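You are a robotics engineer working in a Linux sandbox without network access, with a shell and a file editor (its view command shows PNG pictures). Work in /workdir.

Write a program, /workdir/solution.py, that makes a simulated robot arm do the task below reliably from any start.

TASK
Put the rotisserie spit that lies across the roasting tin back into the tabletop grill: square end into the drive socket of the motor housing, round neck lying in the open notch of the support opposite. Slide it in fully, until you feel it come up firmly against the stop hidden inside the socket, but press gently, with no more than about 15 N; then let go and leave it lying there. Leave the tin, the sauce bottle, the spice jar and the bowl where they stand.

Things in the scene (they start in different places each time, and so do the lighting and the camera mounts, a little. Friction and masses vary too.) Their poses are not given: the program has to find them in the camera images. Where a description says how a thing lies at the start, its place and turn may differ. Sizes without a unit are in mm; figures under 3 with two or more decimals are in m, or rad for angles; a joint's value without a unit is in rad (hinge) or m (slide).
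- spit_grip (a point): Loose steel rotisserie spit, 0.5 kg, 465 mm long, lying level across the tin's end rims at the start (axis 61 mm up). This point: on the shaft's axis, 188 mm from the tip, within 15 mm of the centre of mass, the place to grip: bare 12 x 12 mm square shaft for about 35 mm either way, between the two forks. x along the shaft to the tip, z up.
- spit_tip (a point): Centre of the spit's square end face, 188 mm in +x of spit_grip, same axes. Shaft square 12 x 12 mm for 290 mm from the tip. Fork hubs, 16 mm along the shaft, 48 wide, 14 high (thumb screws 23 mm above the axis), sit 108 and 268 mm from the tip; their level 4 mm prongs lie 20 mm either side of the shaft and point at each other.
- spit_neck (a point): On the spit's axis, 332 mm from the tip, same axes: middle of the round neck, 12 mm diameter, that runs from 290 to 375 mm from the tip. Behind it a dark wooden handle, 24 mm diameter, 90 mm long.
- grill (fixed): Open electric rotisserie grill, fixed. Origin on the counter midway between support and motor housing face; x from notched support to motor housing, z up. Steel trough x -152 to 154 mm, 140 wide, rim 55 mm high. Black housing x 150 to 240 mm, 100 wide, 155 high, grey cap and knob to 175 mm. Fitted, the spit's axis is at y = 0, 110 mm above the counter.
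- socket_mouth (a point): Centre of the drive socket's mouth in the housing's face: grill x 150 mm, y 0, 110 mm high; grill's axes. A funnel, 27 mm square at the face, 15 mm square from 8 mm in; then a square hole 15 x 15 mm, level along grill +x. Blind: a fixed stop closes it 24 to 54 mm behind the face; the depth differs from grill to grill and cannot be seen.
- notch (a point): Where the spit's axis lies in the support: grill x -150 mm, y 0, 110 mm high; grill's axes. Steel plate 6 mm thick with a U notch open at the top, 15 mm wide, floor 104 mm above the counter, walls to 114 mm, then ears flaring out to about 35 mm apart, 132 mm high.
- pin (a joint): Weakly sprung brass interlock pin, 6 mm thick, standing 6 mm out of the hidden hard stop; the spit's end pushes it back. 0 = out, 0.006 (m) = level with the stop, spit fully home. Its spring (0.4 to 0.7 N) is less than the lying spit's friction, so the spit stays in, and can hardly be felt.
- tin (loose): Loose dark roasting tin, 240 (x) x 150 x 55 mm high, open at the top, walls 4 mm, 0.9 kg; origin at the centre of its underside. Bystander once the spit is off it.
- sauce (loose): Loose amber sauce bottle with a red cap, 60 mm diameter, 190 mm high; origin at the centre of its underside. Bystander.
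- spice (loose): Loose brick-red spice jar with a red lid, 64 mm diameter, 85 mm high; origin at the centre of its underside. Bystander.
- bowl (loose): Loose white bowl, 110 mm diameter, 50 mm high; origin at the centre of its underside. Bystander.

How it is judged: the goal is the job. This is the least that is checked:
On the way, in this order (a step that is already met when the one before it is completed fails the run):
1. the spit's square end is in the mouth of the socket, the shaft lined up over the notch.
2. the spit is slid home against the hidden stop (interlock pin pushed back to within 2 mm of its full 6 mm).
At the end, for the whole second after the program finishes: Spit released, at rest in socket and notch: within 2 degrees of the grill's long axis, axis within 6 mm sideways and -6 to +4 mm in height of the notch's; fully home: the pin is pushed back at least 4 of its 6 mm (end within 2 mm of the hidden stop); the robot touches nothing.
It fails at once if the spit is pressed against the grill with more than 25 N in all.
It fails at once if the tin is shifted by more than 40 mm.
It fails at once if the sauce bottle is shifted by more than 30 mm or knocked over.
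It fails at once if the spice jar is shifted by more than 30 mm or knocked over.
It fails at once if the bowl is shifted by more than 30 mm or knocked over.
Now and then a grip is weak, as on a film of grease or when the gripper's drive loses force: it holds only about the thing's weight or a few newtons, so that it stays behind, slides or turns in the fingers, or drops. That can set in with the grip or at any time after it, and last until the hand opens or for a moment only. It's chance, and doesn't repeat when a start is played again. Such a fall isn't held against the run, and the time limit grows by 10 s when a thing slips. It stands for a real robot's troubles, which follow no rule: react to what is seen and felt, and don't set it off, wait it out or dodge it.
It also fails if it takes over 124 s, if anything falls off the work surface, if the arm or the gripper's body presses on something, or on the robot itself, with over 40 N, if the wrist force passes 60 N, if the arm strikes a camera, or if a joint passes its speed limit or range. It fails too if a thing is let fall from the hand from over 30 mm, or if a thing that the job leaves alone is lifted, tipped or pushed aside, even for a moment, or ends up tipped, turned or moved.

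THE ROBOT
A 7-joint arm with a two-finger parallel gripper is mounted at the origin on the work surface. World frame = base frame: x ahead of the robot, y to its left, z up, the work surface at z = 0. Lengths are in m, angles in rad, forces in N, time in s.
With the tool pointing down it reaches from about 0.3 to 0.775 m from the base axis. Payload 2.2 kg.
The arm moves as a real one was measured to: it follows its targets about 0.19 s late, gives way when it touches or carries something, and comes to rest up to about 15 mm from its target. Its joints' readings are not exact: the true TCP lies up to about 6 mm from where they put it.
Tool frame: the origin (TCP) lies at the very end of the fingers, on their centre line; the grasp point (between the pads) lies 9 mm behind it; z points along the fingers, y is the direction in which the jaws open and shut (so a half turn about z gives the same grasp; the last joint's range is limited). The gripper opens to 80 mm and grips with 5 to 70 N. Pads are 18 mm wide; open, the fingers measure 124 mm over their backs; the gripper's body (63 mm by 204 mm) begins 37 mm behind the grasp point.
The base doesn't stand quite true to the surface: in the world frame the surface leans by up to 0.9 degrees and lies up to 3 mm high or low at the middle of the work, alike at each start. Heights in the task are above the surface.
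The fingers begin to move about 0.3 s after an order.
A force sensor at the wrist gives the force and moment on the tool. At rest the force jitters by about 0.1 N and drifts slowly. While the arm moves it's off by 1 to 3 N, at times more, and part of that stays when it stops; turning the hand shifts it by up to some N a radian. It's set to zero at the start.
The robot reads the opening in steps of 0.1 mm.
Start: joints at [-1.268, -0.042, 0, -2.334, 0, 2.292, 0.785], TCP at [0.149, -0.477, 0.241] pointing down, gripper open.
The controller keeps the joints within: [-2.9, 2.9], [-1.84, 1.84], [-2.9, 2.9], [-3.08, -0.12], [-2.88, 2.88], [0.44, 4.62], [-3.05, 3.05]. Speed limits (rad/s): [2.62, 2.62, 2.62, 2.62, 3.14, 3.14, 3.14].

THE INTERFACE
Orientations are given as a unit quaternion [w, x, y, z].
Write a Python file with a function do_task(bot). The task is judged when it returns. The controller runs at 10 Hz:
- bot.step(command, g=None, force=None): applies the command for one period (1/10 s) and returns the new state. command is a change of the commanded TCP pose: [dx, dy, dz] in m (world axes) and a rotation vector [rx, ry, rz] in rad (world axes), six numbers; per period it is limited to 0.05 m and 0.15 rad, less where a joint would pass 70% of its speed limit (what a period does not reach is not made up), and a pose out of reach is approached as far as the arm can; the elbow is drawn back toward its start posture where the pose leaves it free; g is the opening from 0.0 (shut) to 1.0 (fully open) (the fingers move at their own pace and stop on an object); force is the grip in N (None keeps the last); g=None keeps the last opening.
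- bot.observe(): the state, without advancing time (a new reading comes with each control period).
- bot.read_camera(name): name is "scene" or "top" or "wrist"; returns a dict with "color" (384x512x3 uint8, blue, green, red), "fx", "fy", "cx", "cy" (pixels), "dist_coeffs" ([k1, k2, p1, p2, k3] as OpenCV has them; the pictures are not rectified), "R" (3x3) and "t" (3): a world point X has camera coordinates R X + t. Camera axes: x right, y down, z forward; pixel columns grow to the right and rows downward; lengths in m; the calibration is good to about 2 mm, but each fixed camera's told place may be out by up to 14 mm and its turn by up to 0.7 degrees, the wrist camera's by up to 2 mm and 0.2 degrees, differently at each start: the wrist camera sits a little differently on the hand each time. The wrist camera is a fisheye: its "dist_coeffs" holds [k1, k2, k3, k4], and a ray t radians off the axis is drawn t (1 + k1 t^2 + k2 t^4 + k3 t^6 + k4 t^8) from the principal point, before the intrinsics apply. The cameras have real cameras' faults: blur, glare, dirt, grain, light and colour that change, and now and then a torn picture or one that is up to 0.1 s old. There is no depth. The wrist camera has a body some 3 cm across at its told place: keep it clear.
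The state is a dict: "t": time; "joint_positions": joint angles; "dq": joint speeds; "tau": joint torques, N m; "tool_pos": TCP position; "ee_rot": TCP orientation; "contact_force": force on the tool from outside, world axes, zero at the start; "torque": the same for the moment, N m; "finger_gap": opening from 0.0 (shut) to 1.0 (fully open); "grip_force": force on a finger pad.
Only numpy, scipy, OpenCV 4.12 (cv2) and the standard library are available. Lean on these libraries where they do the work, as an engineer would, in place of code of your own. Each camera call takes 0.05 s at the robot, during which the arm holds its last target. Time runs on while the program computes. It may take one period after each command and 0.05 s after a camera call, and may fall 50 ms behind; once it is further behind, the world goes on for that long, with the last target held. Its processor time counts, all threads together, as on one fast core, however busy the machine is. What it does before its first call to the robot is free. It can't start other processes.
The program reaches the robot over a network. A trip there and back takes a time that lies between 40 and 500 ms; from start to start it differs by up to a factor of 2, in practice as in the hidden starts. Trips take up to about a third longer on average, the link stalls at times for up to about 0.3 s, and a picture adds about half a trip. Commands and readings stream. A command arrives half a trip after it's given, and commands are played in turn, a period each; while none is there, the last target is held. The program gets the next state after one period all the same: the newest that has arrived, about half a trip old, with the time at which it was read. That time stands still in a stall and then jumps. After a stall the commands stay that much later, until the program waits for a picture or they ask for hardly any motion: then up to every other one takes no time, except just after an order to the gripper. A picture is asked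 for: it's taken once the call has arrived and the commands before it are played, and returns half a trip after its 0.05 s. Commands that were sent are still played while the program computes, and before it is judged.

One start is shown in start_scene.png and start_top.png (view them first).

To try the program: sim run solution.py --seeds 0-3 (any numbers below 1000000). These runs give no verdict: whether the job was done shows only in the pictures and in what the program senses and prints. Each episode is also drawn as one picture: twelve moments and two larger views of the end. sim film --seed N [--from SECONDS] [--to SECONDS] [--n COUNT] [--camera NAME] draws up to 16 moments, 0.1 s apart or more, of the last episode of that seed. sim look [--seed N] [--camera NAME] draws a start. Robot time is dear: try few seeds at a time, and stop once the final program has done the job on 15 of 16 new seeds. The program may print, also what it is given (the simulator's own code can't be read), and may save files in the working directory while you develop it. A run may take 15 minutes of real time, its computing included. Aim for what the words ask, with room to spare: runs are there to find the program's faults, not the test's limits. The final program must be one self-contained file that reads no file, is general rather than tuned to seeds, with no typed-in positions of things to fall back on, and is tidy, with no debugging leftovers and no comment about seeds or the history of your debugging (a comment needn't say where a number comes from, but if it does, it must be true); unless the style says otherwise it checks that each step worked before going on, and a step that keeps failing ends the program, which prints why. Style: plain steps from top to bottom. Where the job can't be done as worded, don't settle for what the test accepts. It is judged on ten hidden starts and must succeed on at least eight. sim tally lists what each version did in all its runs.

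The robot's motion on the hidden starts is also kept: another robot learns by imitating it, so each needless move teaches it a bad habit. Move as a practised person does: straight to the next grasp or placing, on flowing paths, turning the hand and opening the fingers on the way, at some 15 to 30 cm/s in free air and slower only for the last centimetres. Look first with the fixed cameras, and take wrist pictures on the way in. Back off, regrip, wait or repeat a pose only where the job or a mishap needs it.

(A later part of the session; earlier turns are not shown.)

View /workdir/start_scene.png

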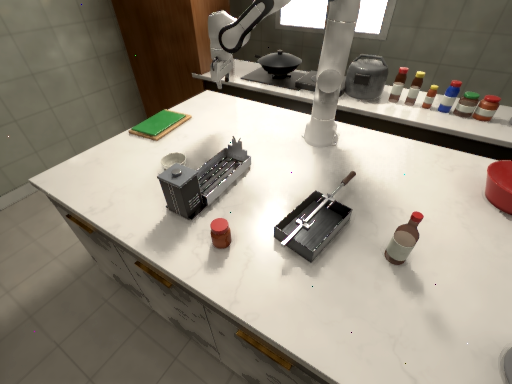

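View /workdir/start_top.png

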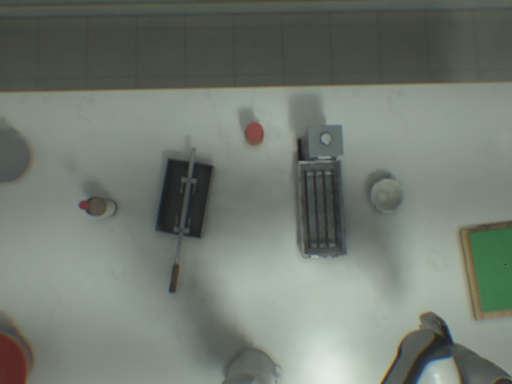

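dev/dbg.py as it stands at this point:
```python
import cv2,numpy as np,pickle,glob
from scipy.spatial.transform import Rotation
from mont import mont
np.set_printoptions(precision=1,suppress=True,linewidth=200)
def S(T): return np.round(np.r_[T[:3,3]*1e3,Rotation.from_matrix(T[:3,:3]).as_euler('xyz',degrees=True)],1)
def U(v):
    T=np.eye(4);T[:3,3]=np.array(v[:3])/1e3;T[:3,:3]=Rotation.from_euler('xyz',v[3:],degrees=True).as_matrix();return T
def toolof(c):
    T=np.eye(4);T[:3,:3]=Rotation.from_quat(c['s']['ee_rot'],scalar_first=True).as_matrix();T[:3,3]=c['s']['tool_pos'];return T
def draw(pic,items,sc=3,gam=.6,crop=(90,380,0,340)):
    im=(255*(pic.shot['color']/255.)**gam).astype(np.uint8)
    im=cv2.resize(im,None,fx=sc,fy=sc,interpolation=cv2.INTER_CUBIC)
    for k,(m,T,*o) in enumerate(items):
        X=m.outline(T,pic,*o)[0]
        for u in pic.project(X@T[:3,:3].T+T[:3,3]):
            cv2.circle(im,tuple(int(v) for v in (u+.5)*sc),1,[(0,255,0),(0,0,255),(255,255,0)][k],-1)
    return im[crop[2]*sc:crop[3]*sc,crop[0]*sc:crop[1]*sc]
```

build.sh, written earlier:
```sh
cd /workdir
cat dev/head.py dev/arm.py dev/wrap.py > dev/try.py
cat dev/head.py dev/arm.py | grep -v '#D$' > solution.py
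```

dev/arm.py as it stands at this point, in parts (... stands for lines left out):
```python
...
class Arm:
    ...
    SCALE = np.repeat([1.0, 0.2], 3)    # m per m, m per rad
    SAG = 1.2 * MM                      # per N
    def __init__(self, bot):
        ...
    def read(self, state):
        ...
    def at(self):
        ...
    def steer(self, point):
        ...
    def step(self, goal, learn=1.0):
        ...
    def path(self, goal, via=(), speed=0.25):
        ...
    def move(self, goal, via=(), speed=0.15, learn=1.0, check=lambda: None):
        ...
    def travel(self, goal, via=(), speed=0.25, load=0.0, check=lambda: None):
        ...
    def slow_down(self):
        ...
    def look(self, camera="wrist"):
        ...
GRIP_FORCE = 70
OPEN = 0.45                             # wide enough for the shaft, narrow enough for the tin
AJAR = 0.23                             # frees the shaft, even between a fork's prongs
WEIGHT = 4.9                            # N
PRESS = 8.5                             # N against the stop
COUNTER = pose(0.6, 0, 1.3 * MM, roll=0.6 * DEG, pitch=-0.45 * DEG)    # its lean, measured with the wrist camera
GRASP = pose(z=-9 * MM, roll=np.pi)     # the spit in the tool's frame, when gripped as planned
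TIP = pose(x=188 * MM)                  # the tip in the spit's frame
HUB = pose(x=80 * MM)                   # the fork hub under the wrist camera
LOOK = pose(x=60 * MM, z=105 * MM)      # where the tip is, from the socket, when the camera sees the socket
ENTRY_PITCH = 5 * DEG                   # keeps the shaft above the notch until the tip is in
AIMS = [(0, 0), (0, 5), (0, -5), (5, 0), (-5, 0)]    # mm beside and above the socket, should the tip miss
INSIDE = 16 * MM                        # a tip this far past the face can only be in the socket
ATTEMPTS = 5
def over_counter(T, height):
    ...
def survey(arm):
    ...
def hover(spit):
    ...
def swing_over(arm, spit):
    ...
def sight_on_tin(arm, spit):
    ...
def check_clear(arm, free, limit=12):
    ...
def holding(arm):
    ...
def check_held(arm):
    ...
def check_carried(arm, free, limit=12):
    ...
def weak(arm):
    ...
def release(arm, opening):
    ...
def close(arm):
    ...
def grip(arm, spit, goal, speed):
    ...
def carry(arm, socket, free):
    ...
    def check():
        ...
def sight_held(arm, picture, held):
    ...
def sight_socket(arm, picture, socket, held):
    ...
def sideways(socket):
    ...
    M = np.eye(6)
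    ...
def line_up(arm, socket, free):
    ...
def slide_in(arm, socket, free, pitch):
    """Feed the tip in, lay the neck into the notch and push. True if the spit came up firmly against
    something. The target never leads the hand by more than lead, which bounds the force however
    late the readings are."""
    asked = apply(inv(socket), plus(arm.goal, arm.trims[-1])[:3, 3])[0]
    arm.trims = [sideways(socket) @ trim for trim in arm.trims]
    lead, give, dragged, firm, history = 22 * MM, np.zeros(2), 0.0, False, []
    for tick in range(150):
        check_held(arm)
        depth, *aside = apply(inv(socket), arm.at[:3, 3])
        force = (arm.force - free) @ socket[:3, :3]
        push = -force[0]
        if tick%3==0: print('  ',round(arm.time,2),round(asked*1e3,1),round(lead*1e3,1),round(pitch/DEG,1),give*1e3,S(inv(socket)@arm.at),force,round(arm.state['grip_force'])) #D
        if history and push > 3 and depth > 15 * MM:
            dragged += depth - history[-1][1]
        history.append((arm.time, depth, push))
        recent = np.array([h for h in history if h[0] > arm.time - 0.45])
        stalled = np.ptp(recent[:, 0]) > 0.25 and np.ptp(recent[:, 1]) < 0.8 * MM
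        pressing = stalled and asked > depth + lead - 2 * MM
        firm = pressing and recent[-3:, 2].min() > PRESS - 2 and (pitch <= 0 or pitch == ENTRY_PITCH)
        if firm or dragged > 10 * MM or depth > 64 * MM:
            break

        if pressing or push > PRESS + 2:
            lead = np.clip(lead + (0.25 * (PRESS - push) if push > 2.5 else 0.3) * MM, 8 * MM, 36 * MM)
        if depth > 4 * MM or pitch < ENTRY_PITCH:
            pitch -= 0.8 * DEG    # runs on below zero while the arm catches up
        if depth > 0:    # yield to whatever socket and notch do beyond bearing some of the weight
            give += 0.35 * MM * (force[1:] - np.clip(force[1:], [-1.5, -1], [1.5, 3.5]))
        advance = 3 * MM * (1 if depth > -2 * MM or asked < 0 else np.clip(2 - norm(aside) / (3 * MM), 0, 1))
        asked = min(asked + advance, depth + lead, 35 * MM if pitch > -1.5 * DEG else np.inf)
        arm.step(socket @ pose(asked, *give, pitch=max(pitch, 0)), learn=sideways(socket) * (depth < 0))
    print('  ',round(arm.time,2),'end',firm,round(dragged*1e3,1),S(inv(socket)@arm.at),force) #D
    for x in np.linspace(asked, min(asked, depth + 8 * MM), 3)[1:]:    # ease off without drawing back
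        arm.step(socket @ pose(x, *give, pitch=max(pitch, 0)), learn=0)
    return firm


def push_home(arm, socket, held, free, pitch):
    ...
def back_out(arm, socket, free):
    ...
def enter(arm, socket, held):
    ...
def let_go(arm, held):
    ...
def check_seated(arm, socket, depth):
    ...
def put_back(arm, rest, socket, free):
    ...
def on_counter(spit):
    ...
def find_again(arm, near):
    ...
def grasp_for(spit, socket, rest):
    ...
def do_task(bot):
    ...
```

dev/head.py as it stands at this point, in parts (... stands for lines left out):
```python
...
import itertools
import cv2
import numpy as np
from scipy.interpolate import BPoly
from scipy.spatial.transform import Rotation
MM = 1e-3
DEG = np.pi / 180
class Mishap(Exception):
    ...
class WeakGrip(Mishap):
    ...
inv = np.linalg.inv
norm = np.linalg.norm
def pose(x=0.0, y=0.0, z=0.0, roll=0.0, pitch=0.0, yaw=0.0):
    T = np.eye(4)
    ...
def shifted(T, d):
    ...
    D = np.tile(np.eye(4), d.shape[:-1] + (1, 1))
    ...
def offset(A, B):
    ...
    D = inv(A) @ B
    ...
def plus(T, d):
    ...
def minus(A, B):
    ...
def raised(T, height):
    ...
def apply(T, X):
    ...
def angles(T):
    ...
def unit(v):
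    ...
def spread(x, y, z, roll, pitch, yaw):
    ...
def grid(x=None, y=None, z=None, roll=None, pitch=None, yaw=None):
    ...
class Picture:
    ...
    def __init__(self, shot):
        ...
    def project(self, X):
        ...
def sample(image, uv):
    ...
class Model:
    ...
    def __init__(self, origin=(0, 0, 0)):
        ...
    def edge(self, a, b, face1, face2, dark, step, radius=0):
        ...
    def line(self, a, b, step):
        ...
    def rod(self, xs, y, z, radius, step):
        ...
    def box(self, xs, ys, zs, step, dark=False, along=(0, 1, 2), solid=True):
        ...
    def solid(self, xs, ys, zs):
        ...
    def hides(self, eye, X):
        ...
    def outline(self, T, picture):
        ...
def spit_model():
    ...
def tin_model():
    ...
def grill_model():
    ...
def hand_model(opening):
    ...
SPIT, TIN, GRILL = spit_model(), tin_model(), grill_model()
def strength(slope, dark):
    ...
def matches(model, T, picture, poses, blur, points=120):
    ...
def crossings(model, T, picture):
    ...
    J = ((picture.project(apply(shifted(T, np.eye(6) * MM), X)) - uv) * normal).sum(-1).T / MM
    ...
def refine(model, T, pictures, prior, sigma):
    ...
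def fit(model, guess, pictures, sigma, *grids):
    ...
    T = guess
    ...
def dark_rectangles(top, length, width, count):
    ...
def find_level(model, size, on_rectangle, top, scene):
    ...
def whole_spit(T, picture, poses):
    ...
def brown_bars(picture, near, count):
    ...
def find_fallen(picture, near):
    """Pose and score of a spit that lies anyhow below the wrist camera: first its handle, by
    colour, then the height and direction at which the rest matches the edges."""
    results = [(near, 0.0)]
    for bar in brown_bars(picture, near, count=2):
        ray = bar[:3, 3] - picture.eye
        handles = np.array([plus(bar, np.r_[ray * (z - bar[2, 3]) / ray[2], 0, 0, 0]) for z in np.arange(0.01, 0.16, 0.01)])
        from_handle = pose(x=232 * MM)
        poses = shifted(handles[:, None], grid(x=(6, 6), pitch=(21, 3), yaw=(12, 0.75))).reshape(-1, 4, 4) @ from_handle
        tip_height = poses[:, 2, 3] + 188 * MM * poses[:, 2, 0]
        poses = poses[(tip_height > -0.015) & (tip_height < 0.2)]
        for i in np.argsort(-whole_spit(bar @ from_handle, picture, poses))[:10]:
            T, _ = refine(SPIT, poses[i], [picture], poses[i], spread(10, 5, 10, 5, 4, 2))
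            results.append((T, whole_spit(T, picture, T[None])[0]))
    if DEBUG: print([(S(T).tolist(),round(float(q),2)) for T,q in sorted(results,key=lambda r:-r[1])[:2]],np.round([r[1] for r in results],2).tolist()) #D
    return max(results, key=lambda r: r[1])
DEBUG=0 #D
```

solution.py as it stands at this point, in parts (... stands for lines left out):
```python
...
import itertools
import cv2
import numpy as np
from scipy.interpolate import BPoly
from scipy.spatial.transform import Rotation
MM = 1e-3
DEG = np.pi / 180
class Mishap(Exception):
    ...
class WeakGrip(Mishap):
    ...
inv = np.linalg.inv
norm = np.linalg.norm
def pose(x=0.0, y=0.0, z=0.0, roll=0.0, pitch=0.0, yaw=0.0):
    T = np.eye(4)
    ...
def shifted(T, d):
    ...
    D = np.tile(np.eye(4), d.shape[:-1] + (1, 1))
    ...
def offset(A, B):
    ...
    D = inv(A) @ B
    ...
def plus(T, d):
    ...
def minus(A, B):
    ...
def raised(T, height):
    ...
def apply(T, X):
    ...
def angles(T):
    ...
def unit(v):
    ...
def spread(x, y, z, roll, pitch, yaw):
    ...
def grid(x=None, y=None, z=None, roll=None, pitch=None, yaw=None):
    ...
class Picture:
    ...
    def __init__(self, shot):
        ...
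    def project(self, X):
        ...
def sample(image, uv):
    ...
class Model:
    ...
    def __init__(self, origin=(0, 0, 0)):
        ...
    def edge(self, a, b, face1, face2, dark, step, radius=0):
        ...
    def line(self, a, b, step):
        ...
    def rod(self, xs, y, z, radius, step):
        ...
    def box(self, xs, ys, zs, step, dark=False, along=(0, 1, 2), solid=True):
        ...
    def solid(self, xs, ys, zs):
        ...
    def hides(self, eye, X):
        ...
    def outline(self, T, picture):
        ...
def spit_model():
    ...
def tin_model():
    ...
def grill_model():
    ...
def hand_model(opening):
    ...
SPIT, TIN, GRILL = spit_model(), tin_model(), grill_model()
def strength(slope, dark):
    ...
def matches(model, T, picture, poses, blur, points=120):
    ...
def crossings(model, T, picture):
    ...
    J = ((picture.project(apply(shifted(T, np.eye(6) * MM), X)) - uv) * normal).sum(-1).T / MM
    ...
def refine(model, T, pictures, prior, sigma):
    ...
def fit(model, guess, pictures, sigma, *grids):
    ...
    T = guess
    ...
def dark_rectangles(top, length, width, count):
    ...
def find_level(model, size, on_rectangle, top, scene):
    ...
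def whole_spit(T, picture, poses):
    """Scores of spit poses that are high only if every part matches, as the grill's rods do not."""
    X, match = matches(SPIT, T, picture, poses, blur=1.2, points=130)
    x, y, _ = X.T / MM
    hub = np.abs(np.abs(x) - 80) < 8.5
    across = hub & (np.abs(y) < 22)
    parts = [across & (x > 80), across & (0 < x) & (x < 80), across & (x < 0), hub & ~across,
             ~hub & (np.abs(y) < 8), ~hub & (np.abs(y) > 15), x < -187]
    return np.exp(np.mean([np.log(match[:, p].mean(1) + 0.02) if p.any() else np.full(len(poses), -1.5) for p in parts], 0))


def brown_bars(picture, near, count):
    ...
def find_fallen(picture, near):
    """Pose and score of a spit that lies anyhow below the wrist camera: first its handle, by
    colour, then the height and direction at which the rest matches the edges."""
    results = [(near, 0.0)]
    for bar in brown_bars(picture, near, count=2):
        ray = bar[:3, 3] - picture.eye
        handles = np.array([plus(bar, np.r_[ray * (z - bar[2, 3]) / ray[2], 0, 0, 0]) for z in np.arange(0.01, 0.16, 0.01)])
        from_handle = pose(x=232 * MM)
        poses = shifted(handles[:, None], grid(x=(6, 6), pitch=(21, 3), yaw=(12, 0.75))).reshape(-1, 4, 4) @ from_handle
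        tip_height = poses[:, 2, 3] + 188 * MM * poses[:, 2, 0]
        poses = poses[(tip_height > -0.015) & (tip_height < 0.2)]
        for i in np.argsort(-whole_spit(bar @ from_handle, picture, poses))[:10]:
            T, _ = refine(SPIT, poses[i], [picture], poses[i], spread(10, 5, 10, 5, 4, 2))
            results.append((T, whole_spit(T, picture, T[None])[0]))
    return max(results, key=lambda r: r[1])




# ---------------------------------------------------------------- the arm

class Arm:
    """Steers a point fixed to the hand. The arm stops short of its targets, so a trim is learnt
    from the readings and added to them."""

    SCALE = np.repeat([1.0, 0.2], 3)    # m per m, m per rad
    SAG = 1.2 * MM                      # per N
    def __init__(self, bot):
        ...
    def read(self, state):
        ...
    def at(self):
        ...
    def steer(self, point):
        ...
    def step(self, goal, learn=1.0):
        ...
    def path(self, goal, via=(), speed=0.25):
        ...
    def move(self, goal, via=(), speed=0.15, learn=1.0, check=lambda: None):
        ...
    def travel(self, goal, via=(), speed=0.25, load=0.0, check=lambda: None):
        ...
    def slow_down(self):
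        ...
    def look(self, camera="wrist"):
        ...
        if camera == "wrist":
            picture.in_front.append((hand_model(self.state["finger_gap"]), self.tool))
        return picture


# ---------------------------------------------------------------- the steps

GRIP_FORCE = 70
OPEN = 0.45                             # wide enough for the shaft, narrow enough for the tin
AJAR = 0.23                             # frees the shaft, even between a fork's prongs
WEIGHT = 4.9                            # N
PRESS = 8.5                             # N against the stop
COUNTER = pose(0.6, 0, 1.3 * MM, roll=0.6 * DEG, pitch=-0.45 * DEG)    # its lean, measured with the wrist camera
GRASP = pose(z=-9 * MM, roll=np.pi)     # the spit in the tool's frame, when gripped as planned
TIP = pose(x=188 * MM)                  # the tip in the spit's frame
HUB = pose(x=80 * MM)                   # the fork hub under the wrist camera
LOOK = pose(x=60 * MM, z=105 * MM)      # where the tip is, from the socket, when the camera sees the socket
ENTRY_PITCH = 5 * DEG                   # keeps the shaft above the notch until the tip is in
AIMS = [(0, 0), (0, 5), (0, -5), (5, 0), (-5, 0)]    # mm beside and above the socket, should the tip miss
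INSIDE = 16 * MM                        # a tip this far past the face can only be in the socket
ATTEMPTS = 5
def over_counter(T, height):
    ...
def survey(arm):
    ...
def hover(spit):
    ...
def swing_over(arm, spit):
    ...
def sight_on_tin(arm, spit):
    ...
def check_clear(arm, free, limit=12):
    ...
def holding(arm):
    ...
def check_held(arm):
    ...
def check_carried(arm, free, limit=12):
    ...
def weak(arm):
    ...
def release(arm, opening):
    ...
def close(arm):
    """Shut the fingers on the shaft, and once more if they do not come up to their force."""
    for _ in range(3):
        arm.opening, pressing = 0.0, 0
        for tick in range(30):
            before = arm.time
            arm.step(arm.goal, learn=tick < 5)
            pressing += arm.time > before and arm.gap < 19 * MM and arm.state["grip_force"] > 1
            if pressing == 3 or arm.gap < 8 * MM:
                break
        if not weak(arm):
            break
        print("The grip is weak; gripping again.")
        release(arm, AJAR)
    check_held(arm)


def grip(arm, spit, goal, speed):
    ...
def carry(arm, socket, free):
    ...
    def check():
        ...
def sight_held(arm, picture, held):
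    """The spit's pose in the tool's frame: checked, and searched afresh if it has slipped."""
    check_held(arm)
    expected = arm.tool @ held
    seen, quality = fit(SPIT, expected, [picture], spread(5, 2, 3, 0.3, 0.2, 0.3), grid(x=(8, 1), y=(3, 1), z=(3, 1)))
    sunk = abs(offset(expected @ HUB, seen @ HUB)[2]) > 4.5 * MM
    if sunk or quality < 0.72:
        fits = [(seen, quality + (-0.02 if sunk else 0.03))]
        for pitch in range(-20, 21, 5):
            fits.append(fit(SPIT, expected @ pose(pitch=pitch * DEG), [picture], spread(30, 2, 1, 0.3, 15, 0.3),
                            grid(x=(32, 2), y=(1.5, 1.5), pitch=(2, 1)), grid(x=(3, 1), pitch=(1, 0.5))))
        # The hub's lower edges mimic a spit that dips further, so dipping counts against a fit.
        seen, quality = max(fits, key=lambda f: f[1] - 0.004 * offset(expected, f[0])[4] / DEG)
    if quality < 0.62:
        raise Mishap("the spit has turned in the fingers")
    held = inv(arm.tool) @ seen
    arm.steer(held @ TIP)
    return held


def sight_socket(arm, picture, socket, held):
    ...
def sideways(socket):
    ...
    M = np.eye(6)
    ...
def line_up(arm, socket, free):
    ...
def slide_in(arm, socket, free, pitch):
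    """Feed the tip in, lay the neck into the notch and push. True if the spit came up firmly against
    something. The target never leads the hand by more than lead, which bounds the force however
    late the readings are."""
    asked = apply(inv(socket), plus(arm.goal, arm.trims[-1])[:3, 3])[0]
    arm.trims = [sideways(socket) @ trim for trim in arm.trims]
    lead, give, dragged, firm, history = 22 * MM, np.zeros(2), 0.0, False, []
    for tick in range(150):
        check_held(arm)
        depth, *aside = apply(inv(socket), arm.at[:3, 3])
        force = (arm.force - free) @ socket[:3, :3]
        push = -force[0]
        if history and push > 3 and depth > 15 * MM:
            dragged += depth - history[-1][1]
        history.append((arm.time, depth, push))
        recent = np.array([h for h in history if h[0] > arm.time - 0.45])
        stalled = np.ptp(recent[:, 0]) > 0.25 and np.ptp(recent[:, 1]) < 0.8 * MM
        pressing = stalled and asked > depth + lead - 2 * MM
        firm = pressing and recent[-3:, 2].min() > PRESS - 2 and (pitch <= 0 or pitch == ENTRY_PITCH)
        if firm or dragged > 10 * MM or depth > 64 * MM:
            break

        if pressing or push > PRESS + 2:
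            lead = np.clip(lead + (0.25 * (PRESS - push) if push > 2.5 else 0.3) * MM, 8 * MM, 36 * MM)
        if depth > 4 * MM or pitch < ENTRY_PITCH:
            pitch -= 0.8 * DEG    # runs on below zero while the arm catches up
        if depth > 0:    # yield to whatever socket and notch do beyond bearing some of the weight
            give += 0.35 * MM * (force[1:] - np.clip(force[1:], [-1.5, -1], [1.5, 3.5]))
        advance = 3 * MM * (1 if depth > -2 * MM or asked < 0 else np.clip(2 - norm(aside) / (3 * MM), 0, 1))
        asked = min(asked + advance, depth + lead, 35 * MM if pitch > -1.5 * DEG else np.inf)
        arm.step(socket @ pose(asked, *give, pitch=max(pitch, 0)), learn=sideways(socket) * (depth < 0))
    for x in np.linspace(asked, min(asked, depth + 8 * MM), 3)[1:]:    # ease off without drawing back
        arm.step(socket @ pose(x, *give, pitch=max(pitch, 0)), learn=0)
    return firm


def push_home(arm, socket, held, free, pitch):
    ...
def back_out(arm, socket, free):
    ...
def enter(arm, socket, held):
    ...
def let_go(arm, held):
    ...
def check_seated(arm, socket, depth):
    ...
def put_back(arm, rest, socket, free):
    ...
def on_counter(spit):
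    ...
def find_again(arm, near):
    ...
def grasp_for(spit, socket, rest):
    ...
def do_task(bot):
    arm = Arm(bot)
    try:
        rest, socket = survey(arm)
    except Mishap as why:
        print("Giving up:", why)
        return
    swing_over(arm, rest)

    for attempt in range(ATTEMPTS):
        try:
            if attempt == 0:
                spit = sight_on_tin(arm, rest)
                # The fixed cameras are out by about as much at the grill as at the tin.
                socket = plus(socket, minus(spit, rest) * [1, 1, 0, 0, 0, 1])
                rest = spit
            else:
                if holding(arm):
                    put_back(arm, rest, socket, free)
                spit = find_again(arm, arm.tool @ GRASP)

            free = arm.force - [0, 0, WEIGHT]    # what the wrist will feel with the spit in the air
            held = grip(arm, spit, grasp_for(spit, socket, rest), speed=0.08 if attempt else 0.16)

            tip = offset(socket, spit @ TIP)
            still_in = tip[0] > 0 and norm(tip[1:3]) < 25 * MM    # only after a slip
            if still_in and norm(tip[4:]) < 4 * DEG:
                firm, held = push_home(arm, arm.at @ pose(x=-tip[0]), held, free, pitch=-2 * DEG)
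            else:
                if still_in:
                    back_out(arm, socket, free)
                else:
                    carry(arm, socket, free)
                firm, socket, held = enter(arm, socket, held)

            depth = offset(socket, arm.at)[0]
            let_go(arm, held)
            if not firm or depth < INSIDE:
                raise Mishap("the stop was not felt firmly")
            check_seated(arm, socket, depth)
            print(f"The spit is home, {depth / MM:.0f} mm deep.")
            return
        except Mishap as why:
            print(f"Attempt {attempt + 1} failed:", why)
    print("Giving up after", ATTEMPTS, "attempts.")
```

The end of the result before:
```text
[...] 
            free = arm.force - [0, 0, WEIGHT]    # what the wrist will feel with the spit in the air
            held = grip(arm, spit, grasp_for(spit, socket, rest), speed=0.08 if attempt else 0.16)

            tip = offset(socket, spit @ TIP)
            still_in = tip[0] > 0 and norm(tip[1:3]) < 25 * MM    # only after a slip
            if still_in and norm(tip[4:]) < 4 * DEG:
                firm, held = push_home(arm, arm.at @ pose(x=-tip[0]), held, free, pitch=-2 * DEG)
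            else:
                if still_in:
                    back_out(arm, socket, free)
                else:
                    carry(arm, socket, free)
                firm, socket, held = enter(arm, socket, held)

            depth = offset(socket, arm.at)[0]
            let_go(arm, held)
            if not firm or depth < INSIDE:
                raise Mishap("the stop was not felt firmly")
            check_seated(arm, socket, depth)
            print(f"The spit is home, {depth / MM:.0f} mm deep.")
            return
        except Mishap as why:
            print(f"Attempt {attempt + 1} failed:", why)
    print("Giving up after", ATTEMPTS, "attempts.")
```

```bash
cd /workdir && cat > dev/t17.py <<'E'
import sys;sys.path.insert(0,'.');sys.path.insert(0,'dev')
from solution import *
from dbg import *
for f,i,s,g,b,qb,h in pickle.load(open('dev/socks.pkl','rb')):
    if f[5:7]<'v4' or qb<.6: continue
    d=pickle.load(open(f,'rb'));C=d['pics'];held=inv(toolof(C[i]))@h
    if len(C)<=i+1: continue
    T=np.array([S(inv(b)@toolof({'s':l[3]})@held@TIP) for l in d['log'][C[i]['i']:C[i+1]['i']]])
    T=T[T[:,0].argmin():]
    print(f[5:7],' '.join('%.0f/%.1f'%(t[0],t[4]) for t in T if t[0]>-8)[:230])
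E
python3 dev/t17.py
```

```text
v4 -7/4.8 -6/4.9 -6/5.0 -7/5.1 -7/5.1 -7/5.2 -7/5.2 -7/5.2 -7/5.2 -7/5.2 -6/5.2 -4/5.1 -1/5.0 2/4.9 6/4.8 8/4.7 8/4.7 10/4.6 12/4.5 15/4.4 18/4.3 20/4.2 22/3.7 24/3.1 26/2.6 30/1.8 31/1.4 31/1.2 32/1.1 32/1.1 33/1.0 35/0.9 37/0.8 40/
v4 -7/4.4 -7/4.5 -7/4.5 -7/4.5 -6/4.5 -5/4.4 -2/4.3 1/4.1 3/4.0 4/4.1 5/4.1 7/4.0 9/3.9 11/3.8 14/3.7 15/3.7 17/3.4 18/2.9 21/2.3 23/1.5 26/0.9 26/0.6 27/0.5 27/0.3 27/0.3 28/0.3 29/0.2 29/0.2 29/0.2 29/0.2 29/0.2 29/0.2 29/0.2
v4 -7/5.0 -7/5.0 -6/5.1 -5/5.1 -3/5.1 -3/5.1 -2/5.1 -3/5.2 -3/5.2 -2/5.2 0/5.1 2/5.0 5/4.9 8/4.8 10/4.7 12/4.6 14/4.5 16/4.5 17/4.4 19/4.3 21/3.7 24/3.2 26/2.5 29/1.9 30/1.5 30/1.4 30/1.3 30/1.3 31/1.3 33/1.2 34/1.2 34/1.3 34/1.3 34/
v4 -7/5.0 -4/4.9 -1/4.7 3/4.5 5/4.4 7/4.4 7/4.4 8/4.4 8/4.3 11/4.1 14/4.0 16/3.9 18/3.9 20/3.8 22/3.3 24/2.9 27/2.1 28/1.6 30/1.2 30/1.1 31/1.0 31/0.9 33/0.8 36/0.6 38/0.5 40/0.4 42/0.3 44/0.2 44/0.2 44/0.2 45/0.2 46/0.1 46/0.2 46/0.
v5 -8/4.4 -7/4.4 -7/4.5 -6/4.5 -6/4.6 -6/4.6 -6/4.6 -6/4.6 -5/4.6 -3/4.4 -0/4.3 4/4.1 7/3.9 8/3.9 9/3.9 11/3.8 13/3.7 15/3.6 16/3.5 18/3.2 21/2.5 23/1.8 25/1.2 27/0.8 27/0.6 28/0.5 28/0.4 29/0.3 32/0.2 35/-0.0 38/-0.2 39/-0.2 39/-0.3
v5 -8/5.3 -6/5.3 -4/5.2 -3/5.1 -2/5.1 -2/5.2 -1/5.2 2/5.0 5/4.9 8/4.7 10/4.6 11/4.5 12/4.5 13/4.5 14/4.4 16/4.3 18/4.1 20/3.6 23/2.8 26/2.2 28/1.5 30/1.1 30/1.0 30/0.9 30/0.9 31/0.9 34/0.7 36/0.5 40/0.3 42/0.2 42/0.1 43/0.1 43/0.1 44
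v5 -8/5.0 -5/4.9 -5/5.1 -5/5.2 -6/5.3 -6/5.4 -6/5.4 -6/5.4 -6/5.5 -5/5.4 -3/5.3 -2/5.2 1/5.2 3/5.2 5/5.2 7/5.1 9/5.0 11/4.9 13/4.8 16/4.7 17/4.7 18/4.5 20/4.0 23/3.4 26/2.7 28/2.1 30/1.7 30/1.5 30/1.5 31/1.5 32/1.3 34/1.2 38/1.0 40/0
v5 -6/5.2 -5/5.2 -3/5.1 -3/5.1 -2/5.1 -1/5.1 1/5.1 3/5.0 5/4.9 7/4.9 8/4.8 9/4.8 10/4.7 12/4.7 13/4.6 15/4.5 16/4.4 18/4.1 21/3.2 23/2.7 26/1.8 28/1.2 29/0.8 30/0.7 30/0.7 30/0.7 31/0.6 32/0.6 35/0.4 37/0.4 39/0.3 40/0.3 40/0.3 40/0.
v5 -7/5.5 -6/5.5 -4/5.4 -3/5.4 -2/5.3 -2/5.3 -2/5.3 3/5.2 5/5.1 6/5.0 7/5.0 8/5.0 9/4.9 10/4.9 11/4.9 12/4.8 14/4.7 14/4.7 19/3.7 20/3.4 24/2.5 24/2.1 24/1.9 24/1.8 24/1.8 24/1.8 24/1.8 24/1.8 24/1.8 24/1.8 24/1.8
v6 -8/5.0 -7/5.0 -7/5.1 -7/5.2 -7/5.3 -7/5.4 -7/5.5 -7/5.5 -6/5.5 -4/5.4 -2/5.2 2/5.1 4/5.0 6/5.0 8/5.0 10/4.9 12/4.8 14/4.7 17/4.6 19/4.3 21/3.7 24/3.1 27/2.4 29/1.9 30/1.6 30/1.6 30/1.6 31/1.5 32/1.4 35/1.3 36/1.3 36/1.3 36/1.3 36/
```

```bash
cd /workdir && python3 - <<'E'
s=open('dev/arm.py').read()
def R(a,b):
    global s
    assert s.count(a)==1,(s.count(a),a)
    s=s.replace(a,b)
R("    lead, give, dragged,","    in_mouth = max(asked, 18 * MM)    # no further until the neck is down\n    lead, give, dragged,")
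R("    for tick in range(150):","    for tick in range(150):")
R(" and (pitch <= 0 or pitch == ENTRY_PITCH)"," and pitch <= 0")
R("        if depth > 4 * MM or pitch < ENTRY_PITCH:","        if asked >= in_mouth or depth > 4 * MM or pitch < ENTRY_PITCH:")
R("35 * MM if pitch > -1.5 * DEG else np.inf)","in_mouth if pitch > -1.5 * DEG else np.inf)")
R("    swing_over(arm, rest)\n","    swing_over(arm, rest)\n    free = None    # what the wrist feels with the spit in the air\n")
R("free = arm.force - [0, 0, WEIGHT]    # what the wrist will feel with the spit in the air","free = arm.force - [0, 0, WEIGHT]")
R("COUNTER = pose(0.6, 0, 1.3 * MM, roll=0.6 * DEG, pitch=-0.45 * DEG)    # its lean, measured with the wrist camera\n","")
R("GRIP_FORCE = 70\n","COUNTER = pose(0.6, 0, 1.3 * MM, roll=0.6 * DEG, pitch=-0.45 * DEG)    # the surface, measured with the wrist camera\nGRIP_FORCE = 70\n")
R('"""Shut the fingers on the shaft, and once more if','"""Shut the fingers on the shaft, and again if')
R("    for tick in range(150):","    for _ in range(150):")
R("if tick%3==0: print","if _%3==0: print")
R('''        fits = [(seen, quality + (-0.02 if sunk else 0.03))]
''','''        fits = [(seen, quality + (-0.02 if sunk else 0.03))]    # the benefit of the doubt, unless the hub has moved
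''')
open('dev/arm.py','w').write(s)
s=open('dev/head.py').read()
R("DEBUG=0 #D\n\n\n","DEBUG=0 #D\n")
R('''        handles = np.array([plus(bar, np.r_[ray * (z - bar[2, 3]) / ray[2], 0, 0, 0]) for z in np.arange(0.01, 0.16, 0.01)])
''','''        handles = np.array([plus(bar, np.r_[ray * (z - bar[2, 3]) / ray[2], 0, 0, 0])
                            for z in np.arange(0.01, 0.16, 0.01)])
''')
R('''    return np.exp(np.mean([np.log(match[:, p].mean(1) + 0.02) if p.any() else np.full(len(poses), -1.5) for p in parts], 0))
''','''    scores = [np.log(match[:, p].mean(1) + 0.02) if p.any() else np.full(len(poses), -1.5) for p in parts]
    return np.exp(np.mean(scores, axis=0))
''')
open('dev/head.py','w').write(s)
E
sh dev/build.sh; python3 -m pyflakes solution.py; awk 'length>120{print FNR": "length}' solution.py; grep -n -B4 -- '-- the arm' solution.py; sim run dev/try.py --seeds 24-27 | grep -v '^    *[0-9]*\.[0-9]* -\?[0-9]'; cat > dev/t18.py <<'E'
import sys;sys.path.insert(0,'.');sys.path.insert(0,'dev')
from solution import *
from dbg import *
def P(c):
    p=Picture(c)
    if c['name']=='wrist': p.in_front=[(hand_model(c['s']['finger_gap']),toolof(c))]
    return p
class A: pass
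for f in sorted(glob.glob('data/r_*')):
    d=pickle.load(open(f,'rb'));C=d['pics'];i=3;tool=toolof(C[3])
    g,q=find_level(GRILL, (380, 140), pose(x=110 * MM, z=110 * MM), P(C[0]), P(C[1]))
    h,_=fit(SPIT, tool@GRASP, [P(C[3])], spread(5, 2, 3, 0.3, 0.2, 0.3), grid(x=(8, 1), y=(3, 1), z=(5, 1)));held=inv(tool)@h
    a=A();a.tool=tool;a.look=lambda:P(C[3]);b=sight_socket(a,P(C[3]),g,held)
    L=d['log'][C[i]['i']:C[i+1]['i']]
    T=np.array([np.r_[S(inv(b)@toolof({'s':l[3]})@held@TIP),np.linalg.norm(l[3]['contact_force']-L[0][3]['contact_force'])] for l in L])
    T=T[T[:,0].argmin():]
    print(' '.join('%.0f/%.1f/%.0f'%(t[0],t[4],t[6]) for t in T if t[0]>-5))
E
python3 dev/t18.py
```

```text
396-            results.append((T, whole_spit(T, picture, T[None])[0]))
397-    return max(results, key=lambda r: r[1])
398-
399-
400:# ---------------------------------------------------------------- the arm
seed 24: ran (26.77 s, 1.16 s of it while the program computed)
  peaks (forces smoothed over 0.04 s; joint_speed as a share of its limit): {'wrist_N': 9.56, 'joint_speed': 0.21}
  printed:
    data/r_1799218863419859658.pkl
    survey [514.4 273.   61.    0.   -0.  -10.6] 0.86 [ 685.4 -257.2  110.    -0.     0.    -0.4] 0.75
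    7.025 spit [528.2 264.5  66.1   0.8  -0.3 -10.3] 0.85 tin [544.6 256.2  61.3   0.8  -0.3 -12.6] 0.87
    10.1083 grip [ 2.6  1.1  2.  -0.1  0.2 -0.1] 11.4 70 [-1.3 -1.2  3.9]
    14.2333 held [-2.6  0.  -2.   0.  -0.2 -0. ] [-2.3  3.6 -2.4  0.1 -0.1  0.1] 0.76 [ 0. -0. -6.] 70
    socket [ 697.1 -275.2  107.4    0.6   -0.6    0.9] 0.7 tip [57.4 13.  98.1 -0.4  0.4 -1.3]
       21.12 end True 1.7 [23.5  1.8 -2.2 -0.7  0.7  0.2] [-8.8  2.5  3.6]
    22.0667 held [-2.3  3.6 -2.4  0.1 -0.1  0.1] [-3.6  3.4 -2.3  0.3 -0.2 -0.1] 0.75 [-4.8  1.6 -2.1] 70
    25.0667 final 22.0 [ 1.6 -0.3  0.6  0.3  0.3 -0.1] 0.79
    The spit is home, 22 mm deep.
seed 25: ran (27.22 s, 1.03 s of it while the program computed)
  peaks (forces smoothed over 0.04 s; joint_speed as a share of its limit): {'wrist_N': 9.49, 'joint_speed': 0.23}
  printed:
    data/r_1799218863411214753.pkl
    survey [ 500.  -262.8   61.    -0.    -0.    12.7] 0.85 [658.3 233.4 110.    0.    0.   -3. ] 0.73
    5.8 spit [ 507.2 -269.6   59.9    0.5   -0.7   13.2] 0.84 tin [ 531.7 -268.8   57.3    0.5   -0.6   13.9] 0.85
    9.0167 grip [ 1.3 -2.1  2.4 -0.2  0.3  0.2] 11.4 70 [-1.2  0.8  3.7]
    13.1417 held [-1.3  0.  -2.4 -0.  -0.3 -0. ] [-3.2  1.7 -0.9  0.1 -0.3 -0.2] 0.79 [-0.3  0.2 -5.5] 70
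    socket [676.8 241.4 113.6   0.7  -0.6  -2.8] 0.72 tip [ 42.2 -18.1  99.9   0.2   0.3   0.3]
       21.32 end True 0.2 [44.9 -1.6  1.6  0.6  0.3 -0. ] [-8.4 -2.7  5. ]
    22.25 held [-3.2  1.7 -0.9  0.1 -0.3 -0.2] [-3.6  3.  -3.5  0.2 -0.3 -0.1] 0.77 [-6.  -0.8 -0.6] 70
    25.6167 final 44.3 [ 1.9 -0.7  0.6 -0.1  0.1  0.2] 0.75
    The spit is home, 44 mm deep.
seed 26: ran (26.83 s, 1.16 s of it while the program computed)
  peaks (forces smoothed over 0.04 s; joint_speed as a share of its limit): {'wrist_N': 10.17, 'joint_speed': 0.19}
  printed:
    data/r_1799218863421859707.pkl
    survey [ 555.  -201.8   61.    -0.    -0.     4.9] 0.83 [710.6 206.8 110.    0.   -0.    4.2] 0.75
    5.8917 spit [ 563.8 -217.    61.7    0.5   -0.7    5.3] 0.83 tin [ 589.  -215.6   58.6    0.4   -0.7    3.3] 0.87
    9.125 grip [ 1.7 -1.   2.8  0.1  0.1  0. ] 11.4 70 [-1.5  0.8  3.3]
    13.0917 held [-1.7  0.  -2.8  0.  -0.1 -0. ] [-2.6  0.7 -1.6  0.  -0.1 -0.4] 0.77 [-0.2  0.  -5.8] 70
    socket [726.9 203.6 114.    0.6  -0.7   5.3] 0.75 tip [ 44.5 -14.5  98.8   0.1   0.4  -0.7]
       20.77 end True 1.0 [37.4 -0.8  1.7  0.4  0.3 -0.3] [-9.3 -1.3  4.9]
    21.75 held [-2.6  0.7 -1.6  0.  -0.1 -0.4] [-3.3  2.1 -4.8  0.1 -0.1 -0.2] 0.72 [-5.9 -2.6  0.3] 70
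    25.1333 final 36.5 [ 1.5  0.4  2.   0.3  0.3 -0.3] 0.79
    The spit is home, 36 mm deep.
seed 27: ran (31.09 s, 1.28 s of it while the program computed)
  peaks (forces smoothed over 0.04 s; joint_speed as a share of its limit): {'wrist_N': 10.36, 'joint_speed': 0.2}
  printed:
    data/r_1799218863445829169.pkl
    survey [556.6 266.8  61.    0.   -0.  -10.5] 0.86 [ 717.2 -268.4  110.     0.     0.    -3.7] 0.8
    7.775 spit [550.6 267.4  69.1   0.7  -0.2 -10. ] 0.83 tin [569.4 266.6  62.1   0.7  -0.2 -11.7] 0.83
    11.15 grip [ 2.7  1.7  3.1  0.   0.2 -0. ] 11.4 70 [-2.  -0.4  5.1]
    15.7417 held [-2.7  0.  -3.1 -0.  -0.2 -0. ] [-3.3  1.  -5.9  0.2 -0.2 -0.2] 0.75 [-0.5  0.5 -4.4] 70
    socket [ 712.5 -276.7  108.8    0.6   -0.5   -3.1] 0.74 tip [52.8  9.1 98.  -0.2  0.  -0.6]
       24.57 end True 0.5 [46.9  2.1 -2.  -0.5  0.3 -0. ] [-8.   1.8  3.4]
    25.675 held [-3.3  1.  -5.9  0.2 -0.2 -0.2] [-3.5  0.7 -5.9  0.3 -0.1 -0.1] 0.71 [-2.   1.6 -4.2] 70
       slipped? [-3.5  0.7 -5.9  0.3 -0.1 -0.1] 0.74
    29.4167 final 46.5 [ 1.3  0.1  2.3  0.1  1.2 -0.1] 0.75
    The spit is home, 46 mm deep.
seed 24 drawn, picture: /workdir/pics/film_41_24.png
seed 25 drawn, picture: /workdir/pics/film_41_25.png
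seed 26 drawn, picture: /workdir/pics/film_41_26.png
seed 27 drawn, picture: /workdir/pics/film_41_27.png
4 run
-4/5.3/1 -0/5.1/1 3/5.0/1 6/4.9/1 7/4.8/1 9/4.8/1 10/4.7/1 10/4.7/1 10/4.6/2 12/4.2/1 13/3.7/3 14/3.1/5 15/2.3/6 16/1.7/4 15/1.3/4 15/1.1/7 15/1.1/5 16/1.1/3 16/1.0/3 18/0.9/2 21/0.8/3 24/0.6/3 26/0.5/3 28/0.4/3 29/0.3/2 30/0.3/2 31/0.3/2 32/0.2/2 35/0.0/3 38/-0.1/3 40/-0.3/4 42/-0.3/4 42/-0.3/4 43/-0.3/4 44/-0.3/4 45/-0.3/4 45/0.0/8 45/0.3/8 45/0.4/10 45/0.6/10 45/0.6/10 45/0.7/11 45/0.8/11
-2/4.9/1 1/4.8/1 4/4.6/1 6/4.6/1 7/4.6/1 8/4.6/1 10/4.5/0 10/4.5/0 10/4.4/1 12/3.9/1 13/3.4/2 14/2.8/5 15/2.0/4 15/1.5/2 14/1.3/3 14/1.2/3 15/1.2/1 15/1.1/1 17/1.0/2 19/0.9/1 22/0.7/2 23/0.7/8 23/0.7/8 23/0.7/8 23/0.7/8 23/0.7/9 23/0.8/9 23/0.9/10 23/0.9/10 23/0.9/10
-4/4.9/1 -3/5.0/1 -2/4.9/0 1/4.8/1 3/4.7/1 4/4.7/0 6/4.6/1 8/4.5/0 9/4.4/1 10/4.0/1 12/3.5/1 13/2.7/1 14/2.0/1 14/1.1/3 14/0.7/6 15/0.5/4 15/0.5/4 15/0.5/3 15/0.4/2 16/0.4/2 19/0.2/2 22/0.0/2 25/-0.1/2 27/-0.2/3 28/-0.3/3 28/-0.3/2 28/-0.3/3 30/-0.4/2 31/-0.5/2 34/-0.7/3 36/-0.7/3 37/-0.5/5 37/-0.4/5 37/-0.4/5 37/-0.3/6 37/-0.2/7 37/0.0/9 37/0.2/10 37/0.4/11 37/0.5/11 37/0.5/11
-4/5.0/0 -1/4.9/1 1/4.8/0 5/4.6/1 6/4.6/0 7/4.6/1 8/4.5/0 9/4.5/0 10/4.5/0 10/4.5/1 10/4.3/1 12/3.8/1 13/3.1/3 14/2.6/3 15/1.9/5 15/1.5/6 15/1.1/4 15/1.1/3 15/1.1/3 16/1.0/2 16/1.0/2 19/0.9/2 21/0.8/2 25/0.6/2 28/0.4/1 28/0.4/1 29/0.4/1 29/0.3/1 30/0.3/1 31/0.2/1 32/0.1/1 35/-0.1/1 38/-0.3/2 40/-0.4/2 43/-0.5/2 44/-0.6/2 44/-0.6/2 44/-0.6/2 45/-0.6/2 46/-0.6/2 47/-0.5/5 47/-0.1/6 47/0.2/8 47/0.3/8 47/0.4/9 47/0.5/9 47/0.6/9
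```

```bash
cd /workdir && mkdir -p data/v7 && mv data/r_* data/v7/ && cat > dev/t19.py <<'E'
import sys;sys.path.insert(0,'.');sys.path.insert(0,'dev')
from solution import *
from dbg import *
for f,i,s,g,b,qb,h in pickle.load(open('dev/socks.pkl','rb')):
    d=pickle.load(open(f,'rb'));C=d['pics'];held=inv(toolof(C[i]))@h
    if len(C)<=i+1: continue
    L=d['log'][C[i]['i']:C[i+1]['i']]
    T=np.array([np.r_[S(inv(b)@toolof({'s':l[3]})@held@TIP),-(l[3]['contact_force']-L[0][3]['contact_force'])@b[:3,0]] for l in L])
    print(f[5:7],S(s)[:2],' '.join('%.1f/%.0f'%(t[0],t[6]) for t in T[-14:]))
E
python3 dev/t19.py
```

```text
v2 [491.9 263.8] 37.7/5 37.7/5 37.7/5 37.7/6 37.7/7 37.8/7 37.8/7 37.8/7 37.8/8 37.8/8 37.8/9 37.8/9 37.8/9 37.9/10
v2 [ 549.8 -244.1] -6.5/1 -5.1/1 -5.1/1 -3.0/4 -3.0/5 -3.0/5 -3.0/6 -2.9/7 -2.9/8 -2.9/8 -2.9/9 -2.9/9 -2.9/9 -2.9/10
v2 [551.8 223.8] 39.5/1 40.0/1 41.1/1 42.3/1 44.5/6 44.4/5 44.5/6 44.5/7 44.5/7 44.5/8 44.6/8 44.6/10 44.6/10 44.6/10
v2 [ 510.9 -279.5] 40.3/1 41.8/1 42.9/1 44.7/6 44.6/6 44.6/6 44.7/7 44.7/8 44.7/9 44.8/9 44.8/10 44.7/10 44.7/10 44.7/10
v2 [571.  219.4] 36.9/0 38.3/0 40.9/-0 43.4/0 45.0/1 45.5/5 45.5/5 45.5/5 45.6/6 45.6/7 45.6/7 45.6/8 45.6/8 45.6/8
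v2 [550.5 210.6] 31.2/-0 32.6/1 33.0/1 33.1/1 33.2/1 33.3/1 33.5/2 35.0/3 35.1/9 35.1/9 35.1/9 35.1/9 35.1/9 35.2/9
v2 [ 556.2 -243. ] 40.8/1 42.1/1 45.7/1 46.5/6 46.5/6 46.5/6 46.5/6 46.6/6 46.6/7 46.6/8 46.8/9 47.0/10 47.2/10 47.2/10
v2 [ 549.8 -244. ] 37.2/2 38.6/2 40.8/2 41.4/4 41.4/5 41.4/5 41.4/5 41.4/5 41.5/7 41.5/8 41.5/8 41.5/8 41.5/8 41.6/9
v3 [557.1 239.3] 32.2/-0 34.8/0 36.8/0 37.5/0 38.9/1 41.1/1 43.6/1 45.0/7 45.1/8 45.1/8 45.1/10 45.2/12 45.2/13 45.3/14
v3 [ 527.4 -280.1] 13.7/0 15.5/-0 17.2/-0 19.1/0 20.8/0 23.9/2 26.6/2 27.0/6 27.0/6 27.1/10 27.1/11 27.1/11 27.2/11 27.2/12
v3 [ 512.4 -264.3] -6.3/0 -5.9/1 -5.7/0 -5.5/0 -5.1/-0 -4.7/0 -2.9/-0 -2.2/4 -2.2/6 -2.2/7 -2.2/8 -2.2/8 -2.2/8 -2.2/8
v4 [580.9 185.8] 32.8/0 34.6/-0 37.1/0 40.0/1 42.0/1 43.5/1 44.2/2 44.3/3 44.4/5 44.4/8 44.5/8 44.5/9 44.5/9 44.5/9
v4 [496.3 283.8] 23.3/1 25.5/1 26.5/1 26.7/2 27.1/1 27.3/2 28.2/2 29.3/8 29.3/8 29.3/8 29.3/8 29.3/8 29.3/9 29.3/9
v4 [584.8 202.1] 29.0/1 30.0/1 30.0/1 30.2/1 30.4/1 30.8/1 32.6/1 34.1/3 34.2/8 34.2/9 34.2/9 34.3/9 34.3/9 34.3/10
v4 [ 549.6 -185.5] 40.1/-0 42.5/0 43.8/-0 44.1/1 44.4/1 45.0/1 45.8/4 45.9/5 45.9/6 45.9/7 46.0/8 46.0/8 46.0/8 46.0/8
v5 [518.6 292.3] 29.4/1 32.3/1 35.4/-0 37.7/1 38.9/1 39.4/1 39.9/2 41.3/1 41.6/6 41.7/7 41.7/7 41.7/8 41.7/9 41.7/9
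v5 [ 530.7 -230.9] 38.7/1 38.9/1 38.3/-1 36.9/-2 32.5/-2 24.5/-1 16.2/-1 3.2/-1 -11.5/0 -24.4/0 -39.8/2 -50.9/1 -57.9/1 -61.5/1
v5 [567.8 186.5] 36.5/-0 39.8/-0 41.7/1 42.5/1 42.8/1 43.0/1 44.1/1 45.8/3 45.9/6 46.0/6 46.0/7 46.0/7 46.0/7 46.1/8
v5 [ 530.8 -230.9] 34.4/0 37.7/0 40.4/0 41.9/0 42.6/1 43.4/1 44.9/1 45.3/5 45.3/6 45.3/6 45.3/7 45.3/7 45.3/8 45.3/8
v5 [558.4 214.2] 35.4/0 36.6/0 39.4/0 40.1/1 40.1/1 40.1/1 40.2/2 40.2/4 40.3/7 40.4/7 40.4/8 40.4/8 40.4/8 40.4/8
v5 [524.6 234.6] 13.9/0 18.9/1 20.4/1 23.5/0 24.2/3 24.2/4 24.2/5 24.2/5 24.3/6 24.3/7 24.4/8 24.4/8 24.4/9 24.4/9
v6 [ 552.9 -240.2] 52.3/0 52.3/0 52.4/0 52.4/0 53.1/1
v6 [524.2 236.7] 50.3/0 50.3/-0 50.3/-0 50.3/0
v6 [ 518.7 -268.4] 29.7/1 29.9/1 30.3/1 30.9/1 32.5/1 34.7/1 35.6/5 35.6/6 35.6/6 35.7/7 35.7/8 35.7/8 35.7/9 35.7/8
```

```bash
cd /workdir && python3 - <<'E'
s=open('dev/try.py').read()
s=s.replace("            depth = offset(socket, arm.at)[0]\n            let_go","            probe(arm,socket,free);return\n            depth = offset(socket, arm.at)[0]\n            let_go")
s+='''
def probe(arm,socket,free):
    g=arm.goal; log=[]
    def go(tag,d):
        arm.step(g@pose(*d),learn=0); log.append(np.r_[tag,offset(socket,arm.at),(arm.force-free)@socket[:3,:3],np.array(arm.state['torque'])@socket[:3,:3]])
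    for x in np.linspace(0,-30,40): go(0,(x*MM,0,0))
    for x in np.linspace(-30,10,130): go(1,(x*MM,0,0))
    for a in np.linspace(0,6*np.pi,90): go(2,(10*MM,5*MM*np.sin(a)*min(a/3,1),5*MM*np.cos(a)*min(a/3,1),1.5*DEG*np.sin(a/3),.8*DEG*np.sin(a*2/3),0))
    L=np.array(log)
    for t in (1,2):
        M=L[L[:,0]==t][::2 if t==1 else 4]
        print(t,' '.join('%.1f/%.1f'%(m[1]*1e3,-m[7]) for m in M))
    print('yz',L[L[:,0]==2][::6][:,[8,9]].T)
    print('torque',(L[169,10:]-L[140,10:])*1e3,L[169,7:10]-L[140,7:10])
'''
open('dev/probe.py','w').write(s)
E
sim run dev/probe.py --seeds 25-27 | grep -v '^    *[0-9]*\.[0-9]* -\?[0-9]' | grep -v 'survey\|held\|spit \|grip'
```

```text
seed 25: ran (49.88 s, 0.82 s of it while the program computed)
  peaks (forces smoothed over 0.04 s; joint_speed as a share of its limit): {'wrist_N': 10.27, 'joint_speed': 0.23}
  printed:
    data/r_1799218957154016481.pkl
    socket [676.8 241.4 113.6   0.7  -0.6  -2.7] 0.71 tip [ 42.1 -18.   99.6   0.2   0.3   0.3]
       21.11 end True 0.3 [44.8 -1.5  1.5  0.7  0.3 -0. ] [-8.3 -2.7  5.3]
    1 31.0/-0.6 29.6/-1.1 28.1/-1.0 26.6/-1.1 26.4/-1.1 26.4/-1.1 26.4/-0.9 26.4/-1.1 26.4/-0.9 26.4/-0.8 26.4/-0.7 26.4/-1.0 26.4/-0.9 26.4/-0.9 26.4/-0.8 26.4/-0.7 26.4/-0.5 26.4/-0.3 26.4/-0.1 26.4/0.1 26.5/0.2 26.5/0.3 26.6/0.1 26.7/-0.2 26.7/-0.1 26.8/0.3 26.9/0.4 27.3/-0.0 27.8/0.2 28.5/0.6 29.2/-0.0 29.8/-0.1 30.5/0.2 31.1/-0.1 31.8/0.2 32.4/0.1 33.0/0.3 33.6/0.2 34.3/0.2 34.9/0.0 35.6/0.1 36.2/0.4 36.8/0.4 37.5/0.2 37.9/0.4 38.3/0.8 38.7/0.8 39.3/0.4 39.9/0.7 40.4/0.8 40.6/0.6 41.3/1.2 42.1/1.0 42.4/1.1 42.9/1.2 43.5/1.1 44.1/1.2 44.2/1.6 44.3/1.9 44.3/2.2 44.3/2.7 44.3/3.2 44.3/3.5 44.3/4.2 44.3/4.6
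    2 44.3/4.8 44.3/5.3 44.4/5.8 44.4/6.5 44.4/7.5 44.4/8.6 44.4/9.8 44.4/10.2 44.4/9.9 44.4/9.4 44.4/8.7 44.4/8.2 44.3/8.6 44.3/8.9 44.3/7.0 44.3/6.2 44.3/6.8 44.3/5.9 44.2/6.1 44.2/7.7 44.3/8.7 44.3/9.6 44.3/9.6
    yz [[-2.  -2.  -1.6 -1.5 -0.7  0.  -1.3 -2.4 -2.8 -1.5 -0.2 -0.9 -2.3 -2.6 -1.4]
     [ 2.7  3.1  1.6  3.7  4.7  4.9  4.5  4.6  5.9  5.5  0.7  0.6  2.1  5.7  7.4]]
    torque [-79.5 611.4  15.6] [-4.2 -0.9  1.2]
seed 26: ran (49.7 s, 1.04 s of it while the program computed)
  peaks (forces smoothed over 0.04 s; joint_speed as a share of its limit): {'wrist_N': 10.25, 'joint_speed': 0.19}
  printed:
    data/r_1799218957227970631.pkl
    socket [726.9 203.6 114.    0.6  -0.7   5.3] 0.75 tip [ 44.6 -14.4  98.8   0.1   0.4  -0.7]
       20.82 end True 1.3 [37.5 -0.7  1.6  0.4  0.3 -0.2] [-9.1 -1.8  5. ]
    1 23.3/-1.7 21.2/-1.2 19.8/-1.1 18.8/-1.4 18.2/-1.6 18.2/-1.5 18.2/-1.3 18.2/-1.5 18.2/-1.2 18.2/-1.3 18.2/-1.4 18.2/-1.4 18.2/-1.2 18.2/-1.3 18.2/-1.0 18.2/-1.0 18.3/-0.6 18.3/-0.4 18.3/-0.4 18.3/-0.2 18.3/-0.1 18.3/0.2 18.4/0.0 18.4/0.0 18.5/-0.2 18.5/0.1 18.5/-0.2 18.8/-0.1 19.4/0.3 20.1/0.1 20.6/0.1 21.4/0.1 22.1/0.1 22.8/0.3 23.3/0.6 24.1/0.7 24.7/0.4 25.5/0.1 26.1/0.5 26.9/0.1 27.6/0.1 28.3/0.2 28.9/0.3 29.6/-0.1 30.3/0.7 30.7/1.2 31.0/1.1 31.6/1.3 32.2/1.3 32.7/0.9 33.2/1.5 33.6/1.2 34.4/1.2 34.9/1.2 35.5/1.6 36.0/1.4 36.5/1.5 36.5/2.3 36.5/2.7 36.6/3.0 36.6/3.4 36.6/3.8 36.6/4.2 36.6/4.4 36.6/4.9
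    2 36.6/5.3 36.6/5.6 36.6/6.0 36.6/6.0 36.6/6.6 36.6/7.7 36.6/8.9 36.7/9.4 36.7/9.3 36.6/9.1 36.6/8.7 36.6/8.6 36.6/8.8 36.6/9.3 36.6/8.2 36.6/6.2 36.6/6.1 36.6/6.0 36.5/5.4 36.5/7.7 36.5/8.6 36.6/9.4 36.6/9.6
    yz [[-1.2 -1.2 -2.4 -2.6 -0.5  0.3 -1.  -2.7 -3.1 -1.1  0.1 -1.7 -3.1 -2.6 -1.3]
     [ 2.5  2.2  0.9  3.2  4.5  4.7  4.8  4.6  5.5  5.4 -0.1 -0.6  0.6  5.3  6.3]]
    torque [-96.3 600.   32.8] [-3.7 -0.3  0.6]
seed 27: ran (53.69 s, 1.01 s of it while the program computed)
  peaks (forces smoothed over 0.04 s; joint_speed as a share of its limit): {'wrist_N': 12.56, 'joint_speed': 0.2}
  printed:
    data/r_1799218957195413417.pkl
    socket [ 712.5 -276.7  108.8    0.6   -0.5   -3.1] 0.74 tip [52.7  9.2 98.1 -0.3  0.  -0.6]
       24.76 end True 0.3 [46.9  1.4 -2.5 -0.4  0.4 -0.1] [-8.5  2.5  3.4]
    1 33.4/-1.4 31.9/-0.8 30.6/-1.1 28.9/-0.8 28.2/-1.0 28.2/-1.0 28.2/-0.8 28.2/-0.8 28.2/-0.9 28.2/-0.7 28.2/-0.7 28.2/-0.8 28.2/-0.6 28.2/-0.8 28.2/-0.8 28.2/-0.7 28.2/-0.6 28.2/-0.3 28.2/-0.3 28.2/0.1 28.3/-0.0 28.3/0.1 28.3/0.3 28.3/0.1 28.4/-0.0 28.6/0.1 29.0/-0.1 29.4/0.0 29.8/-0.2 30.4/-0.3 31.0/-0.2 31.6/-0.2 32.2/-0.1 33.0/-0.1 33.7/0.0 34.3/0.2 35.0/-0.1 35.7/-0.3 36.3/-0.0 37.0/0.4 37.6/0.3 38.3/-0.2 39.0/0.3 39.6/0.1 40.3/-0.0 40.9/0.3 41.6/0.4 42.3/0.7 42.9/0.6 43.4/0.7 43.8/0.9 44.2/0.7 44.8/0.6 45.2/1.1 45.8/1.2 46.4/0.9 46.5/1.7 46.5/1.8 46.5/2.1 46.6/2.7 46.6/3.2 46.6/3.4 46.6/3.9 46.6/4.4 46.6/4.7
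    2 46.6/5.0 46.7/5.7 46.7/5.8 46.6/6.2 46.6/6.1 46.6/6.6 46.6/7.8 46.6/7.9 46.6/8.1 46.6/8.4 46.7/8.9 46.7/8.8 46.7/8.6 46.6/8.6 46.6/7.8 46.7/9.1 46.7/9.4 46.8/10.5 46.8/11.1 46.7/10.0 46.7/11.7 46.7/11.4 46.7/11.1
    yz [[ 1.4  1.6  0.9  0.6  1.5  2.8  1.4 -0.1 -0.3  0.7  2.7  1.1 -0.2  0.4  2.2]
     [ 2.8  3.6  1.8  2.7  4.1  4.   3.8  3.6  4.8  5.   3.3  3.1  4.8  8.   8.8]]
    torque [ 86.9 632.8 -34.6] [-4.1  0.4  1.1]
seed 25 drawn, picture: /workdir/pics/film_44_25.png
seed 26 drawn, picture: /workdir/pics/film_44_26.png
seed 27 drawn, picture: /workdir/pics/film_44_27.png
3 run
```

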